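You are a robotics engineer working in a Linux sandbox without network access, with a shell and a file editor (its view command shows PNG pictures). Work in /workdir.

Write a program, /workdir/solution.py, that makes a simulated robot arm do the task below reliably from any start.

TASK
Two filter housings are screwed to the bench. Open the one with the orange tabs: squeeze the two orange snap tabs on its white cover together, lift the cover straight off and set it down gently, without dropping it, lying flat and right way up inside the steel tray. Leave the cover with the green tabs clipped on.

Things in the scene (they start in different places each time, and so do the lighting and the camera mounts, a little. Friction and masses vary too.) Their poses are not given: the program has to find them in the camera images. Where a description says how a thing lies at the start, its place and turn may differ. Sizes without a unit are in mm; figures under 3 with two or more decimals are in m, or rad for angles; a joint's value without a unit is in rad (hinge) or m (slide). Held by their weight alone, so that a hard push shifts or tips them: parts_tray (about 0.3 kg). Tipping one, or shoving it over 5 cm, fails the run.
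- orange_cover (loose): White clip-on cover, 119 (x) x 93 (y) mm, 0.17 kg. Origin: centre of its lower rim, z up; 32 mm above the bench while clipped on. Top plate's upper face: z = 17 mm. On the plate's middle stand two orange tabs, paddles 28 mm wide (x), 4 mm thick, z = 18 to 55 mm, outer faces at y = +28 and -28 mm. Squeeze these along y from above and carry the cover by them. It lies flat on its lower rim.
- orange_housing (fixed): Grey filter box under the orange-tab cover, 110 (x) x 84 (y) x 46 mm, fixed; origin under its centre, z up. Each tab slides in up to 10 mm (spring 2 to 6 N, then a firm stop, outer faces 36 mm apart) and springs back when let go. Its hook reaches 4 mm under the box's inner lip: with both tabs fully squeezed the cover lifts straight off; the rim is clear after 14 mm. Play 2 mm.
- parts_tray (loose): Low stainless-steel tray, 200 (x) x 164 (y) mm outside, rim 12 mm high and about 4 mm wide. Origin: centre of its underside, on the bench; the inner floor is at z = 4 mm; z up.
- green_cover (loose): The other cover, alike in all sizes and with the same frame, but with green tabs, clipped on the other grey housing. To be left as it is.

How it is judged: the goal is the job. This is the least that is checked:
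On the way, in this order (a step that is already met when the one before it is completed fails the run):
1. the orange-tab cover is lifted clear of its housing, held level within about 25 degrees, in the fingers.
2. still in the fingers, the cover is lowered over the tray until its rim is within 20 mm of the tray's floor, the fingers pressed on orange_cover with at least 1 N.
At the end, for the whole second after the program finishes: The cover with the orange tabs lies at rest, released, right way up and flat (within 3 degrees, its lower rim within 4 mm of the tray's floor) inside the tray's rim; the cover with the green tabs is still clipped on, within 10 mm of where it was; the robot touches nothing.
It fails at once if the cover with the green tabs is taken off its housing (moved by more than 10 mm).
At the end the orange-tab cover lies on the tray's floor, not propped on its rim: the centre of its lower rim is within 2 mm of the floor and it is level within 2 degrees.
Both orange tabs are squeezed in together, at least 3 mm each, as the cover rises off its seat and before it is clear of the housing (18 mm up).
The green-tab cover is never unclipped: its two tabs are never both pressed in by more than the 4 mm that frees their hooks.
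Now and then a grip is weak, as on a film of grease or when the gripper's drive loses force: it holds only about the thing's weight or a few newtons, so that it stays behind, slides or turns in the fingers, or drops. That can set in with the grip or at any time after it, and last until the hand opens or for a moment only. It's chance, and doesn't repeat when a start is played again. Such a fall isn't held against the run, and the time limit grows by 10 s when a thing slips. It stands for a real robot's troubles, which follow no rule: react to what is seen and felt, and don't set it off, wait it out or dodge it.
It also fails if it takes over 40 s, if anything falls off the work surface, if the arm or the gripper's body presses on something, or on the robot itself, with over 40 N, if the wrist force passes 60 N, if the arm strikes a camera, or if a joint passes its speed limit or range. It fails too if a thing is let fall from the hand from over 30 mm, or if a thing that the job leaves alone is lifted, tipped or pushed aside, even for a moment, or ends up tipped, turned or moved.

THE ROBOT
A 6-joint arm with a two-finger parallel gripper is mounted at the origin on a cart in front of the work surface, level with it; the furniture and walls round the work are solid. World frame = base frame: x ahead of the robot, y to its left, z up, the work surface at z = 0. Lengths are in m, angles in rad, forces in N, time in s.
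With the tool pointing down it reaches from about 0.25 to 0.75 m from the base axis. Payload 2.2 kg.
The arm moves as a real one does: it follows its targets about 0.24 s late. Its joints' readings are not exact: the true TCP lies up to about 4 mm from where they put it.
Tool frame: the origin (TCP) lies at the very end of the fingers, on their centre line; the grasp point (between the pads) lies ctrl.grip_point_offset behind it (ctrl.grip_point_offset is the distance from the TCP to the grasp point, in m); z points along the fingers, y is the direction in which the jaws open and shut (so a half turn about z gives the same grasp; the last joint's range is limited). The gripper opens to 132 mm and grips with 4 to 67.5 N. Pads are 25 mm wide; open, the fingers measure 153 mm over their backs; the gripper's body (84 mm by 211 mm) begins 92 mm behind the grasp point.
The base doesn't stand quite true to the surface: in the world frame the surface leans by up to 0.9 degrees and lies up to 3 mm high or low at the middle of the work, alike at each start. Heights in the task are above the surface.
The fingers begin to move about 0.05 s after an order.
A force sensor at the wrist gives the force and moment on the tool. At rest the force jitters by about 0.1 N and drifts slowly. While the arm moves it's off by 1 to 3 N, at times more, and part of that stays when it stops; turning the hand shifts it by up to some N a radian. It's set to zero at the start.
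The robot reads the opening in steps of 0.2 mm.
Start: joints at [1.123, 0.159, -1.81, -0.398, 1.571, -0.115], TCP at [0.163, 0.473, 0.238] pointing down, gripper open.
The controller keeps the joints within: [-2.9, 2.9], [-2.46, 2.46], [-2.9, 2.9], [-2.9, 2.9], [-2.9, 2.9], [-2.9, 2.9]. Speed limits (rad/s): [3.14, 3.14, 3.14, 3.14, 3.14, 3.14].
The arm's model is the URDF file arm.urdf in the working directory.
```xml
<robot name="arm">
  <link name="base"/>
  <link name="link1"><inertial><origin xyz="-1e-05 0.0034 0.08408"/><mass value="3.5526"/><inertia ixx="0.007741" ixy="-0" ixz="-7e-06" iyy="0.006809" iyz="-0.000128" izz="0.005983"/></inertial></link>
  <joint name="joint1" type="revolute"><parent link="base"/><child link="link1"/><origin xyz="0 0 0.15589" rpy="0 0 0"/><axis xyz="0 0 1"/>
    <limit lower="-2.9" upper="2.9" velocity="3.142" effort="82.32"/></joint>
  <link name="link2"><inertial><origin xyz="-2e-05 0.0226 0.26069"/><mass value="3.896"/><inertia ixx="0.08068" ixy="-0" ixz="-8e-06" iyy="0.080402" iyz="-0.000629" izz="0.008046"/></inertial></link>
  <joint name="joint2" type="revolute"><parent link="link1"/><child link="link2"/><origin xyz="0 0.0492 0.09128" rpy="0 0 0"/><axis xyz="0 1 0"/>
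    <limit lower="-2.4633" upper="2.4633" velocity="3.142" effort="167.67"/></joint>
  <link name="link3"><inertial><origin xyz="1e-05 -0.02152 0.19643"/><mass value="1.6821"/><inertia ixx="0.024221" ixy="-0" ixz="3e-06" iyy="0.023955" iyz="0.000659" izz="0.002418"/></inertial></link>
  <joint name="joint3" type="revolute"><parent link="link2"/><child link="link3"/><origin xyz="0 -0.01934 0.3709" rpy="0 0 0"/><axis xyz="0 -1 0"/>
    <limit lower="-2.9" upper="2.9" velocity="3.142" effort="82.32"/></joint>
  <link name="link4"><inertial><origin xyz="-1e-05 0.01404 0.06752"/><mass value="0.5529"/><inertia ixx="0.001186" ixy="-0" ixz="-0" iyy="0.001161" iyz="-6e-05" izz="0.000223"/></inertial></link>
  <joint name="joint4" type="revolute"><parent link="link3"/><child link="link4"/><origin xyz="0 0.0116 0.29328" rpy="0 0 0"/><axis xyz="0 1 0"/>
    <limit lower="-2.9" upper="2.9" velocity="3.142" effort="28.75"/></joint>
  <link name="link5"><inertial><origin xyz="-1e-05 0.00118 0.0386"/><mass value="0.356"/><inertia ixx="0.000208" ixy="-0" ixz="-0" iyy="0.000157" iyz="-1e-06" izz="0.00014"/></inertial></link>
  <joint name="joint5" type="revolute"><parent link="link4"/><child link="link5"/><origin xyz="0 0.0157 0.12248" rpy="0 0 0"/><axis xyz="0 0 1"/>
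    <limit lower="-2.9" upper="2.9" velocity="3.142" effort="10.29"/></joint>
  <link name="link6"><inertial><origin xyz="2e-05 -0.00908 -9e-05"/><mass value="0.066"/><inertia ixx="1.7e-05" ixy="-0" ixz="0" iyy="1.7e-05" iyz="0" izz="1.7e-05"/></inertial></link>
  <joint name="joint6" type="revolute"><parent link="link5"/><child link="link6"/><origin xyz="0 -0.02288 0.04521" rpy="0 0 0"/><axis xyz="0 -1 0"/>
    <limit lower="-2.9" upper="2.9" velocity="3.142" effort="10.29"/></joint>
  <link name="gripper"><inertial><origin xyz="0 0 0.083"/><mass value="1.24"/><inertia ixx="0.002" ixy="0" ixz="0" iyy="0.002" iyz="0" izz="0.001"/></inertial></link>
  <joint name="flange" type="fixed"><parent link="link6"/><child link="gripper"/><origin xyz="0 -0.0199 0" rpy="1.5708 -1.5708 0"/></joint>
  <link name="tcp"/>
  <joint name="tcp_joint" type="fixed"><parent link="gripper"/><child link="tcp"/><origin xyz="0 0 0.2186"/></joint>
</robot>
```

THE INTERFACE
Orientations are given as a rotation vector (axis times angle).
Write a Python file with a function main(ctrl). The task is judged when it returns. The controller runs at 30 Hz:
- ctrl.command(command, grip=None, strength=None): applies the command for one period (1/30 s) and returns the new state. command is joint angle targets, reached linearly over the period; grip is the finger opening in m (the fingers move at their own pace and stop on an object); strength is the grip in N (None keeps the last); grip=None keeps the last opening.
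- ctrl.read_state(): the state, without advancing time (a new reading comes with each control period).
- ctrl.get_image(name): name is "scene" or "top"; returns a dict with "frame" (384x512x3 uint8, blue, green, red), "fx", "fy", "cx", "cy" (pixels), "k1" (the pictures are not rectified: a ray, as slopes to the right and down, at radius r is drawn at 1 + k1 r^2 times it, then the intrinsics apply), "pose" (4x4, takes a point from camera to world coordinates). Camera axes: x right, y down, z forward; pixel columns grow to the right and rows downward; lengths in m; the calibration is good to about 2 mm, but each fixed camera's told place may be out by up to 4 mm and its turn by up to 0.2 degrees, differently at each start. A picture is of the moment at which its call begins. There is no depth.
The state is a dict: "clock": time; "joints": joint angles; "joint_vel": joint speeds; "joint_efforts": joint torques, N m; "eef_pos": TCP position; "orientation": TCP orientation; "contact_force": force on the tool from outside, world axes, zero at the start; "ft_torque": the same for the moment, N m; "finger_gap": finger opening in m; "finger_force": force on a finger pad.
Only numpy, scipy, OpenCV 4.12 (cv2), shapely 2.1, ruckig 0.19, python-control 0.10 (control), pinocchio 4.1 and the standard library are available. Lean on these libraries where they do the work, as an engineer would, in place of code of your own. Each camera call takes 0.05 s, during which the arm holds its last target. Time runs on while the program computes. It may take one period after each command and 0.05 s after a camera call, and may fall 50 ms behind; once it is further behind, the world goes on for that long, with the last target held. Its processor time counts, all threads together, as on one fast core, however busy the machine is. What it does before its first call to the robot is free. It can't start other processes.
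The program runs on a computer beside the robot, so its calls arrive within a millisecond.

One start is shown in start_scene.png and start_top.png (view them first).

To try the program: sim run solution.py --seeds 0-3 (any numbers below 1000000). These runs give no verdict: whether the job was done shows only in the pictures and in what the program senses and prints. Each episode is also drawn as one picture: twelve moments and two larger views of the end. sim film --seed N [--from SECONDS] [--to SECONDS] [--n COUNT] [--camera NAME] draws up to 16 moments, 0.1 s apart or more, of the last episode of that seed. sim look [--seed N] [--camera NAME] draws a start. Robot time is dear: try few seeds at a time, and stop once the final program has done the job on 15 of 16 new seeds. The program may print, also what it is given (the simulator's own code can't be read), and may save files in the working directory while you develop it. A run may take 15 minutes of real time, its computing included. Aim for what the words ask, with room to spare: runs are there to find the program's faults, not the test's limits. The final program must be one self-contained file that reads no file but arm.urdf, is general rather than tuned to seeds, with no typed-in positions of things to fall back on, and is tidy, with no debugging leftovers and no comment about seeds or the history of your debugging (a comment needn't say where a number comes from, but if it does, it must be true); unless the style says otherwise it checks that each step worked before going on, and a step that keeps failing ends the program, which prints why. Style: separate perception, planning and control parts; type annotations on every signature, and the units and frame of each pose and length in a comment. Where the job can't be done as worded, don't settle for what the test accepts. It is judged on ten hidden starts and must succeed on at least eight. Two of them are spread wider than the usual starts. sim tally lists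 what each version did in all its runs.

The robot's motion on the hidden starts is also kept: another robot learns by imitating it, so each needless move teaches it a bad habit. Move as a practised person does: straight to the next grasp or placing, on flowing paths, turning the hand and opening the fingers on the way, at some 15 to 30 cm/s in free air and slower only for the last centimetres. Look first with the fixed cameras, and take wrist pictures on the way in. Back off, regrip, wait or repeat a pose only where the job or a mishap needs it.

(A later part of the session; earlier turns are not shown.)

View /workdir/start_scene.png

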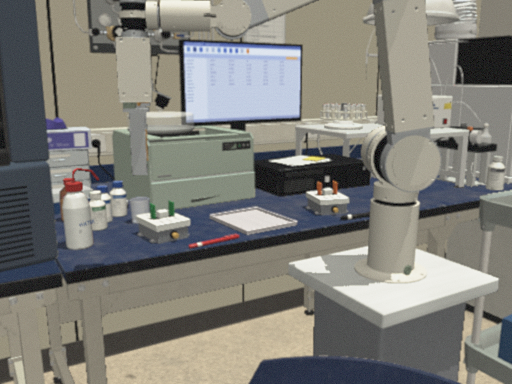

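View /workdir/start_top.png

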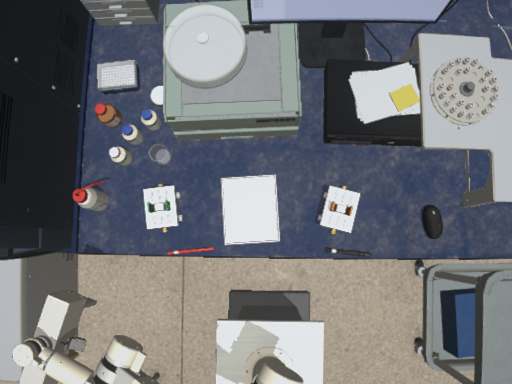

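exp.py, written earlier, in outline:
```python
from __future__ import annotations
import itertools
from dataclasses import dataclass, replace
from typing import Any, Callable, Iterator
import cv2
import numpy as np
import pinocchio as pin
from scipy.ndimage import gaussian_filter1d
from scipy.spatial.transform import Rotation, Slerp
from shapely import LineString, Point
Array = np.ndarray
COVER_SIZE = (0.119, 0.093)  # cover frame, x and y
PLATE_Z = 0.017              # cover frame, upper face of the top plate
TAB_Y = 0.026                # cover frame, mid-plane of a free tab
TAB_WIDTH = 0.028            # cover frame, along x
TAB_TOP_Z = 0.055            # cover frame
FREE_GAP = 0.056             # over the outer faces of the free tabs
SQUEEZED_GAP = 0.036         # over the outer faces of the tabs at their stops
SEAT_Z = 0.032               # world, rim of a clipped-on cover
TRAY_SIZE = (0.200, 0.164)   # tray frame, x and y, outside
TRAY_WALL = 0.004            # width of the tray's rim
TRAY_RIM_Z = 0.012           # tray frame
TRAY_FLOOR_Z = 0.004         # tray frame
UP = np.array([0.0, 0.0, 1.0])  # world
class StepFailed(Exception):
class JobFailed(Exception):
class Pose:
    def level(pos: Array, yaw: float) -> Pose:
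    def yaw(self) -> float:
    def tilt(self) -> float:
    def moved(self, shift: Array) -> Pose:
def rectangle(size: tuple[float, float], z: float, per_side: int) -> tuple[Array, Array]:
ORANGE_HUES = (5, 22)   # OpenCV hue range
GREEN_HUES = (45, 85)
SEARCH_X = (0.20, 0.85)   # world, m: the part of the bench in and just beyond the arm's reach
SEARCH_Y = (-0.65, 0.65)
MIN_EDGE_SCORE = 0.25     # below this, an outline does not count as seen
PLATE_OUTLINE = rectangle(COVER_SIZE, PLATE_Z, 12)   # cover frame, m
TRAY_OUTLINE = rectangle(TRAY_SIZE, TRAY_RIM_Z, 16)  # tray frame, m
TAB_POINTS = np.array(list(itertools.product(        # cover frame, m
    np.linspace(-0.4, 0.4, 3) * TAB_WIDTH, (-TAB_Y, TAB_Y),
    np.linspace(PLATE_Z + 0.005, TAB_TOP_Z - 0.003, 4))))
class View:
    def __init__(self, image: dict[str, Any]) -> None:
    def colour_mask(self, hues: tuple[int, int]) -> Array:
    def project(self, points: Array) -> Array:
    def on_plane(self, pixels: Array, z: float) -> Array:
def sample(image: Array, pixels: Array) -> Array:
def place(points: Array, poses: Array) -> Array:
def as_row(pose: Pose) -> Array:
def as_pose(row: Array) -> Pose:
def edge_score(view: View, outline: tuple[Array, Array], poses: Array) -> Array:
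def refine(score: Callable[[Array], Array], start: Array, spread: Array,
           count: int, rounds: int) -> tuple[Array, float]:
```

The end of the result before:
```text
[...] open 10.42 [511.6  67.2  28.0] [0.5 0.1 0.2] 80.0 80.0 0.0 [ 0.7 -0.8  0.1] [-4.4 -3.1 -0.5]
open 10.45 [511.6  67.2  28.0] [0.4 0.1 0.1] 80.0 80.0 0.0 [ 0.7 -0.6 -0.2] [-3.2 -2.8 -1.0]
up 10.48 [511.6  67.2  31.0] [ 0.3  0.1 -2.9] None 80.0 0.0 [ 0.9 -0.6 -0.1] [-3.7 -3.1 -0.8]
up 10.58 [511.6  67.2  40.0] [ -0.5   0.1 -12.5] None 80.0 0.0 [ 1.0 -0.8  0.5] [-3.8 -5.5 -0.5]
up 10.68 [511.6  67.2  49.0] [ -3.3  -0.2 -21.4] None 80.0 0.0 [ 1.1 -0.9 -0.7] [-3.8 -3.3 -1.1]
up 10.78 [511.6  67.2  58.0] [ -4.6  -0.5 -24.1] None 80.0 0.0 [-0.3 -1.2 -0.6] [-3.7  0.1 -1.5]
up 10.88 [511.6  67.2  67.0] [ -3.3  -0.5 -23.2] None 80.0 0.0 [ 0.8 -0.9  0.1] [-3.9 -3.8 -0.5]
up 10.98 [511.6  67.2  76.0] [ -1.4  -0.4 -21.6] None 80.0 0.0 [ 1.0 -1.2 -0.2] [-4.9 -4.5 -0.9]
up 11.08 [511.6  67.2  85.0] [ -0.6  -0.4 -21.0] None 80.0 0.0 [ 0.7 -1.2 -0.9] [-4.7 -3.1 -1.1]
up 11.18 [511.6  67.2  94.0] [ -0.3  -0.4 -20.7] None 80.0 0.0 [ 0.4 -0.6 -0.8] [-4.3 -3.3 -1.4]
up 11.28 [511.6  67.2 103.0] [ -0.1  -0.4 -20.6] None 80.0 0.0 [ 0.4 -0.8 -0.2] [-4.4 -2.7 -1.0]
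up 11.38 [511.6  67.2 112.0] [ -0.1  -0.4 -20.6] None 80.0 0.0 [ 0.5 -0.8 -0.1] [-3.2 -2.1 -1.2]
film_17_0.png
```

View /workdir/pics/film_17_0.png

```bash
cd /workdir; cp log.pkl log0.pkl; cat > dyn.py <<'E'
import pickle,numpy as np
from exp import *
import matplotlib
E
python -c "import matplotlib" ; cat > dyn.py <<'E'
import pickle,numpy as np
from exp import *
np.set_printoptions(precision=2,suppress=True,linewidth=200,floatmode='fixed')
L=pickle.load(open('log0.pkl','rb')); kin=Kinematics()
q=L[0][3]['joints']; h=kin.forward(q)
for tag,p,g,s in L[::2]:
    if tag in('up','car','hold','dn'): print(tag,'%.2f'%s['clock'],np.degrees(s['joints']),np.degrees(s['joint_vel']),s['joint_efforts'],'tilt %.2f'%(180-np.degrees(kin.forward(s['joints']).tilt)))
E
python dyn.py
```

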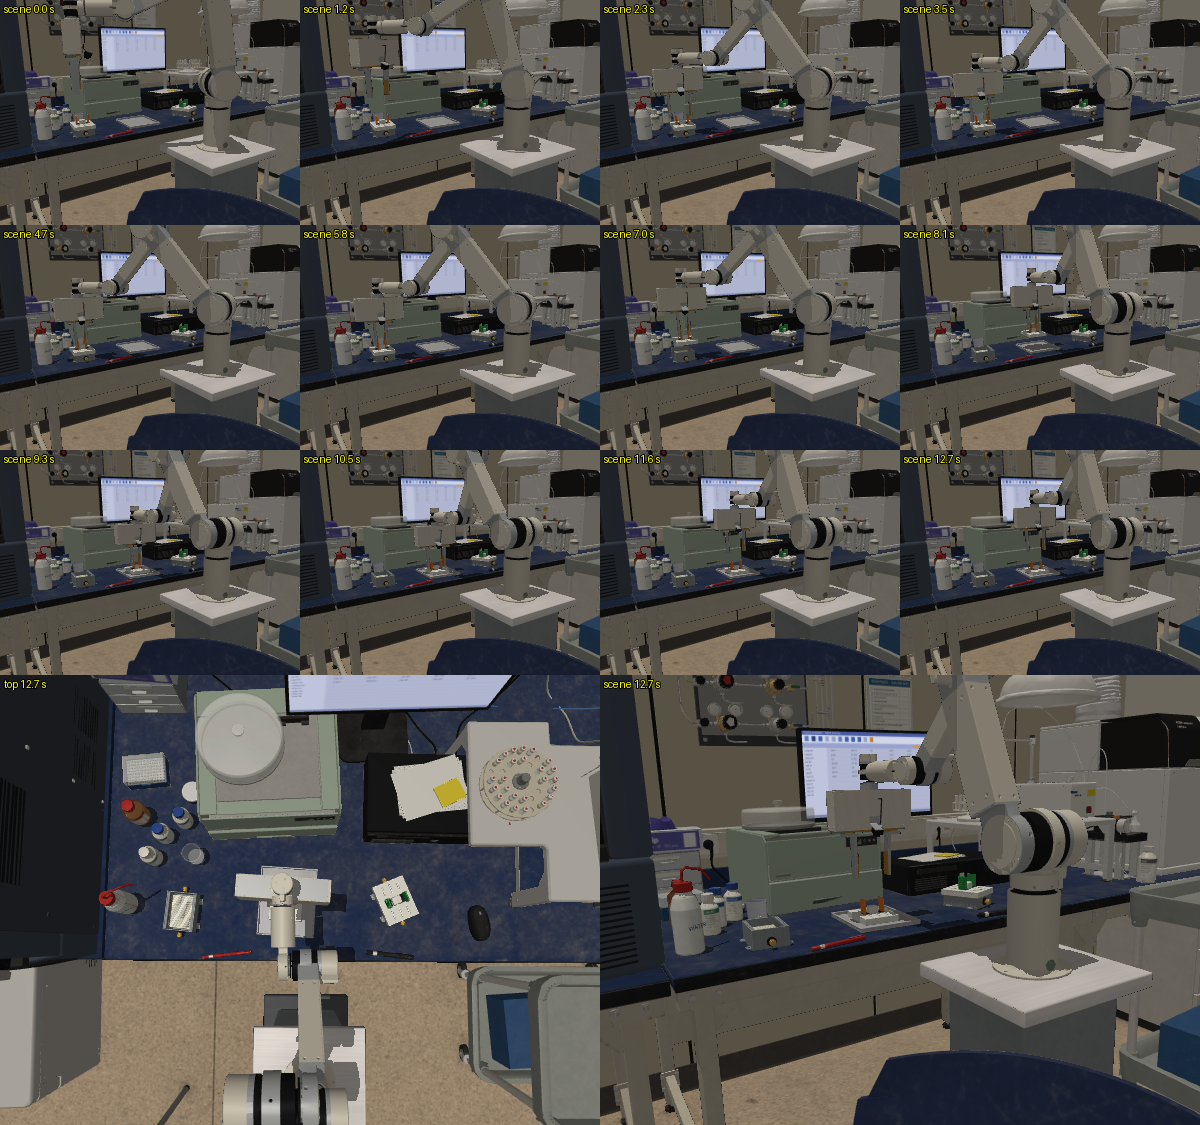

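```text
car 6.22 [ 31.89  39.08 -98.00 -47.47  90.02  37.42] [ 0.00 -0.03  0.02  0.00 -0.01  0.03] [ -7.03 -25.44  -0.33  -2.09  -0.03  -0.65] tilt 0.39
car 6.28 [ 31.89  39.08 -98.00 -47.47  90.02  37.42] [ 0.01 -0.06  0.02  0.01  0.01  0.01] [ -6.94 -26.59  -0.00  -1.89  -0.02  -0.65] tilt 0.39
car 6.35 [ 31.89  39.07 -98.00 -47.46  90.02  37.42] [ 0.05 -0.40 -0.23  0.27 -0.56  0.00] [ -6.90 -29.02   0.90  -0.99  -0.01  -0.61] tilt 0.39
car 6.42 [ 31.88  39.03 -98.02 -47.38  90.00  37.42] [-0.17 -1.11 -0.09  3.89  0.10  0.05] [ -6.45 -35.56   2.54  -0.40  -0.02  -0.60] tilt 0.33
car 6.48 [ 31.85  38.90 -98.03 -46.96  90.00  37.42] [-0.59 -3.00 -0.32  9.36 -0.03 -0.00] [ -5.36 -40.30   4.70  -1.18  -0.01  -0.78] tilt 0.03
car 6.55 [ 31.81  38.60 -98.03 -46.28  90.00  37.37] [-0.44 -6.16  0.02 10.03 -0.02 -0.49] [ -5.26 -42.69   7.96  -1.87  -0.01  -0.70] tilt 0.35
car 6.62 [ 31.79  38.10 -98.02 -45.68  90.01  37.34] [-0.10 -8.85  0.10  6.86  0.23 -0.37] [ -5.19 -41.80  12.97  -0.62  -0.01  -0.69] tilt 0.43
car 6.68 [ 31.79  37.47 -97.93 -45.08  90.01  37.32] [-0.07 -9.73  2.96 11.50 -0.04 -0.18] [ -6.05 -39.38  14.05   0.03  -0.02  -0.69] tilt 0.32
car 6.75 [ 31.78  36.80 -97.72 -44.18  90.00  37.29] [-0.70 -9.89  2.92 16.23 -0.70 -1.12] [ -6.70 -39.24  14.42  -1.12  -0.02  -0.72] tilt 0.34
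car 6.82 [ 31.67  36.07 -97.60 -43.11  90.00  37.15] [ -2.57 -11.70   1.55  14.09  -0.01  -3.05] [ -7.09 -41.44  16.25  -1.94  -0.01  -0.73] tilt 0.56
car 6.88 [ 31.41  35.23 -97.54 -42.32  90.00  36.86] [ -5.15 -13.42  -0.28  10.10  -0.02  -5.74] [ -7.96 -40.82  14.35  -1.76  -0.02  -0.76] tilt 0.45
car 6.95 [ 30.96  34.31 -97.55 -41.74  90.00  36.36] [ -8.64 -14.34  -0.15   6.48   0.01  -9.12] [ -8.83 -40.26   4.46  -2.01  -0.02  -0.76] tilt 0.11
car 7.02 [ 30.25  33.32 -97.83 -41.52  90.00  35.62] [-12.63 -15.13  -9.38   1.13  -0.07 -13.06] [ -9.25 -37.59   0.06  -1.47  -0.03  -0.80] tilt 0.37
car 7.08 [ 29.27  32.32 -98.77 -41.50  90.00  34.61] [-16.70 -14.67 -18.20   0.04  -0.06 -17.22] [ -9.63 -36.57   1.31  -2.39  -0.02  -0.83] tilt 0.41
car 7.15 [  28.03   31.36 -100.13  -41.50   90.00   33.34] [-20.18 -14.08 -21.57  -0.35  -0.00 -20.93] [ -9.37 -37.14   3.66  -5.14  -0.03  -0.84] tilt 0.01
car 7.22 [  26.59   30.44 -101.60  -41.78   90.00   31.84] [-22.98 -13.68 -22.43  -7.63   0.04 -23.96] [ -9.10 -37.37   4.43  -5.30  -0.03  -0.86] tilt 0.26
car 7.28 [  24.99   29.54 -103.09  -42.37   90.00   30.16] [-24.96 -13.31 -22.25  -9.18  -0.06 -26.27] [ -8.82 -36.33   4.30  -5.03  -0.04  -0.86] tilt 0.26
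car 7.35 [  23.28   28.67 -104.56  -42.98   90.00   28.34] [-26.36 -12.70 -21.78  -9.10   0.03 -28.06] [ -8.65 -35.43   4.43  -5.03  -0.03  -0.87] tilt 0.25
car 7.42 [  21.49   27.85 -105.98  -43.58   90.00   26.42] [-27.36 -11.77 -20.67  -8.88  -0.06 -29.50] [ -8.59 -34.76   4.67  -5.02  -0.04  -0.88] tilt 0.25
car 7.48 [  19.63   27.09 -107.31  -44.15   90.00   24.41] [-28.22 -10.90 -19.18  -8.33  -0.01 -30.48] [ -8.57 -34.18   4.85  -5.02  -0.04  -0.88] tilt 0.26
car 7.55 [  17.73   26.40 -108.54  -44.68   90.00   22.35] [-28.82  -9.88 -17.46  -7.48   0.02 -31.33] [ -8.56 -33.58   4.95  -5.00  -0.02  -0.89] tilt 0.26
car 7.62 [  15.79   25.78 -109.64  -45.16   90.00   20.24] [-29.43  -8.88 -15.66  -6.81  -0.08 -32.00] [ -8.56 -33.00   5.04  -4.98  -0.03  -0.89] tilt 0.26
car 7.68 [  13.81   25.22 -110.63  -45.59   90.00   18.09] [-29.94  -7.79 -13.77  -5.94  -0.06 -32.37] [ -8.56 -32.41   5.12  -4.98  -0.03  -0.89] tilt 0.25
car 7.75 [  11.81   24.74 -111.49  -45.98   90.00   15.92] [-30.12  -6.48 -12.04  -5.79  -0.06 -32.41] [ -8.40 -31.12   5.07  -5.02  -0.04  -0.88] tilt 0.24
car 7.82 [   9.81   24.38 -112.23  -46.39   90.00   13.78] [-29.61  -4.23 -10.49  -6.86  -0.05 -31.35] [ -7.63 -29.20   4.90  -5.04  -0.03  -0.86] tilt 0.21
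car 7.88 [   7.90   24.20 -112.89  -46.91   90.00   11.77] [-27.59  -1.13  -9.31  -8.85  -0.06 -28.83] [ -6.69 -27.41   4.68  -5.08  -0.04  -0.85] tilt 0.17
car 7.95 [   6.16   24.19 -113.50  -47.58   89.99    9.96] [-24.45  -0.11  -8.86 -11.20  -0.00 -25.22] [ -5.71 -16.48   4.89  -5.38  -0.03  -0.82] tilt 0.11
car 8.02 [   4.66   24.23 -114.06  -48.47   89.99    8.42] [-20.37   2.67  -7.98 -15.60  -0.07 -20.86] [-5.04 -1.40  4.47 -5.12 -0.02 -0.77] tilt 0.18
car 8.08 [   3.45   24.60 -114.58  -49.58   89.99    7.18] [-15.82   8.38  -7.58 -17.66   0.03 -16.12] [-4.37 -0.99  3.93 -5.10 -0.03 -0.76] tilt 0.41
car 8.15 [   2.55   25.29 -115.08  -50.79   89.99    6.26] [-11.31  11.67  -7.44 -18.31   0.06 -11.57] [-4.09 -4.46  4.31 -5.14 -0.04 -0.73] tilt 0.43
car 8.22 [   1.93   26.11 -115.55  -52.02   90.00    5.63] [ -7.47  12.63  -6.57 -18.32   0.03  -7.70] [-4.10 -6.54  4.61 -5.22 -0.03 -0.72] tilt 0.36
car 8.28 [   1.53   26.95 -115.95  -53.21   90.00    5.21] [ -4.54  12.32  -5.51 -17.37   0.03  -4.79] [-4.39 -7.76  4.59 -5.20 -0.02 -0.71] tilt 0.31
car 8.35 [   1.31   27.77 -116.30  -54.38   90.00    4.96] [ -2.38  12.73  -4.80 -17.67   0.01  -2.95] [-4.51 -6.35  4.24 -5.15 -0.03 -0.69] tilt 0.31
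car 8.42 [   1.20   28.62 -116.59  -55.50   90.00    4.81] [ -1.04  12.55  -4.18 -15.49  -0.08  -1.80] [-4.83 -8.07  4.13 -5.04 -0.02 -0.70] tilt 0.28
car 8.48 [   1.16   29.42 -116.84  -56.45   90.00    4.72] [ -0.38  11.25  -3.47 -13.30  -0.02  -1.01] [-5.06 -9.51  4.19 -5.11 -0.02 -0.70] tilt 0.18
car 8.55 [   1.14   30.12 -117.05  -57.26   90.00    4.66] [ -0.06   9.58  -2.78 -11.27  -0.07  -0.57] [ -5.19 -10.17   4.16  -5.10  -0.02  -0.70] tilt 0.09
car 8.62 [   1.14   30.71 -117.22  -57.96   90.00    4.63] [ 0.01  7.97 -2.14 -9.60 -0.02 -0.32] [ -5.21 -10.34   3.98  -5.08  -0.01  -0.69] tilt 0.03
car 8.68 [   1.14   31.19 -117.34  -58.55   90.00    4.62] [-0.03  6.57 -1.76 -8.13 -0.02 -0.14] [ -5.22 -10.37   3.83  -5.04  -0.01  -0.71] tilt 0.01
car 8.75 [   1.14   31.59 -117.45  -59.04   90.00    4.61] [-0.04  5.50 -1.47 -6.87  0.03 -0.21] [ -5.24 -10.37   3.72  -5.02  -0.00  -0.68] tilt 0.01
dn 8.82 [   1.14   31.92 -117.53  -59.45   90.00    4.60] [-0.01  4.37 -1.15 -5.35  0.02 -0.10] [ -5.27 -10.79   3.69  -4.98  -0.01  -0.69] tilt 0.00
dn 8.88 [   1.14   32.19 -117.60  -59.78   90.00    4.60] [ 0.07  3.56 -0.88 -4.57  0.04 -0.04] [ -5.33 -10.35   3.60  -5.00   0.01  -0.70] tilt 0.01
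dn 8.95 [   1.14   32.41 -117.65  -60.07   90.00    4.60] [-0.04  3.23 -0.73 -4.09 -0.06 -0.02] [-5.40 -9.98  3.48 -4.99 -0.00 -0.69] tilt 0.01
dn 9.02 [   1.14   32.62 -117.70  -60.34   90.00    4.60] [-0.04  3.18 -0.66 -3.81  0.05 -0.05] [-5.48 -9.84  3.41 -4.98 -0.00 -0.70] tilt 0.02
dn 9.08 [   1.14   32.83 -117.75  -60.60   90.00    4.60] [ 0.04  3.13 -0.65 -3.72  0.01  0.00] [-5.55 -9.84  3.39 -4.98  0.01 -0.69] tilt 0.02
dn 9.15 [   1.14   33.04 -117.80  -60.85   90.00    4.60] [ 0.02  3.17 -0.68 -3.75  0.04  0.03] [-5.62 -9.89  3.37 -4.98  0.01 -0.69] tilt 0.01
dn 9.22 [   1.14   33.25 -117.84  -61.10   90.00    4.60] [-0.01  3.10 -0.69 -3.67  0.03 -0.07] [-5.71 -9.93  3.32 -4.98  0.03 -0.70] tilt 0.01
dn 9.28 [   1.14   33.45 -117.89  -61.35   90.00    4.60] [ 0.00  3.15 -0.60 -3.70 -0.05 -0.06] [-5.78 -9.96  3.28 -4.98  0.02 -0.69] tilt 0.01
dn 9.35 [   1.14   33.66 -117.93  -61.59   90.00    4.60] [-0.02  3.11 -0.62 -3.76  0.02 -0.01] [-5.87 -9.99  3.25 -4.96  0.04 -0.70] tilt 0.01
dn 9.42 [   1.14   33.87 -117.97  -61.84   90.00    4.60] [-0.02  3.11 -0.67 -3.63 -0.04  0.01] [ -5.93 -10.02   3.21  -4.97   0.02  -0.69] tilt 0.00
dn 9.48 [   1.14   34.08 -118.01  -62.09   90.00    4.60] [ 0.03  3.10 -0.63 -3.63  0.01 -0.04] [ -6.02 -10.06   3.17  -4.97   0.03  -0.70] tilt 0.00
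dn 9.55 [   1.14   34.26 -118.02  -62.40   90.00    4.60] [-0.01  2.57  0.07 -7.04  0.11  0.02] [-6.09 -7.11  2.41 -3.91  0.04 -0.69] tilt 0.12
hold 9.62 [   1.14   34.39 -118.02  -62.78   90.00    4.60] [-0.00  2.02  0.33 -5.19  0.08  0.03] [-6.11 -4.24  1.64 -3.27  0.03 -0.69] tilt 0.37
hold 9.68 [   1.14   34.51 -118.01  -63.09   90.00    4.60] [ 0.01  1.55 -0.02 -3.99 -0.03 -0.07] [-6.12 -2.74  1.13 -2.60  0.04 -0.70] tilt 0.56
hold 9.75 [   1.14   34.59 -118.01  -63.30   90.00    4.60] [ 0.09  1.01 -0.04 -2.60 -0.41  0.12] [-6.11 -1.63  0.80 -2.24  0.04 -0.69] tilt 0.70
hold 9.82 [   1.14   34.64 -118.01  -63.43   90.00    4.60] [-0.02  0.55  0.11 -1.47  0.20  0.02] [-6.11 -0.90  0.62 -2.08  0.04 -0.69] tilt 0.78
hold 9.88 [   1.14   34.67 -118.01  -63.51   90.00    4.60] [-0.04  0.43 -0.01 -0.78  0.52  0.23] [-6.11 -0.43  0.50 -1.96  0.03 -0.69] tilt 0.83
hold 9.95 [   1.14   34.69 -118.01  -63.56   90.00    4.60] [-0.04  0.23  0.03 -0.52  0.06 -0.02] [-6.12 -0.19  0.43 -1.92  0.04 -0.69] tilt 0.86
up 10.48 [   1.14   35.01 -118.18  -63.27   90.00    4.60] [ 0.04  0.01 -0.01  0.58  0.01 -0.05] [ -6.52 -10.11   2.76  -1.54   0.05  -0.69] tilt 0.08
up 10.55 [   1.14   35.01 -118.18  -63.20   90.00    4.60] [-0.00  0.00  0.03  2.31 -0.02  0.05] [ -6.60 -18.07   3.30  -1.23   0.05  -0.68] tilt 0.01
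up 10.62 [   1.14   35.00 -118.18  -62.89   90.00    4.60] [-0.02 -0.71 -0.21  7.43  0.10 -0.07] [ -6.46 -38.09   5.10  -1.18   0.06  -0.68] tilt 0.30
up 10.68 [   1.11   34.73 -118.19  -62.25   90.00    4.60] [-0.55 -7.45  0.06 10.68 -0.01 -0.03] [ -5.09 -41.89   8.21  -1.49   0.05  -0.68] tilt 0.66
up 10.75 [   1.09   34.06 -118.18  -61.48   90.00    4.60] [ -0.18 -12.23   0.04  12.55   0.03  -0.01] [ -5.10 -38.64  12.75  -1.32   0.07  -0.69] tilt 0.77
up 10.82 [   1.09   33.18 -118.11  -60.56   90.00    4.60] [ -0.01 -13.92   2.77  14.48  -0.00  -0.04] [ -5.11 -36.20  14.58  -1.38   0.05  -0.68] tilt 0.73
up 10.88 [   1.09   32.24 -117.85  -59.56   90.00    4.60] [  0.01 -14.25   4.81  15.31  -0.11  -0.02] [ -4.88 -34.80  13.56  -1.25   0.08  -0.69] tilt 0.52
up 10.95 [   1.09   31.30 -117.51  -58.51   90.00    4.60] [  0.03 -13.94   4.87  16.12   0.08   0.01] [ -4.64 -33.99  13.14  -1.19   0.07  -0.69] tilt 0.30
up 11.02 [   1.09   30.38 -117.20  -57.41   90.00    4.60] [ -0.06 -13.52   4.63  16.70   0.08   0.01] [ -4.41 -33.70  13.38  -1.20   0.09  -0.69] tilt 0.17
up 11.08 [   1.09   29.50 -116.90  -56.29   90.00    4.60] [  0.04 -13.07   4.55  17.09  -0.07   0.01] [ -4.18 -33.62  13.75  -1.24   0.09  -0.69] tilt 0.11
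up 11.15 [   1.09   28.63 -116.59  -55.15   90.00    4.60] [  0.02 -12.75   4.75  17.12  -0.03   0.08] [ -3.95 -33.47  14.02  -1.23   0.09  -0.69] tilt 0.07
up 11.22 [   1.09   27.79 -116.26  -54.00   90.00    4.60] [ -0.02 -12.58   4.99  17.34   0.00   0.04] [ -3.80 -33.30  14.14  -1.24   0.08  -0.68] tilt 0.05
up 11.28 [   1.09   26.96 -115.92  -52.84   90.00    4.60] [ -0.00 -12.34   5.18  17.45  -0.02   0.05] [ -3.78 -33.09  14.34  -1.24   0.10  -0.70] tilt 0.04
up 11.35 [   1.09   26.14 -115.58  -51.68   90.00    4.60] [ -0.03 -12.07   5.37  17.50   0.04   0.02] [ -3.80 -32.90  14.60  -1.25   0.09  -0.69] tilt 0.04
up 11.42 [   1.09   25.34 -115.21  -50.51   90.00    4.60] [ -0.00 -11.92   5.61  17.52  -0.00   0.11] [ -3.80 -32.69  14.78  -1.25   0.09  -0.70] tilt 0.04
```

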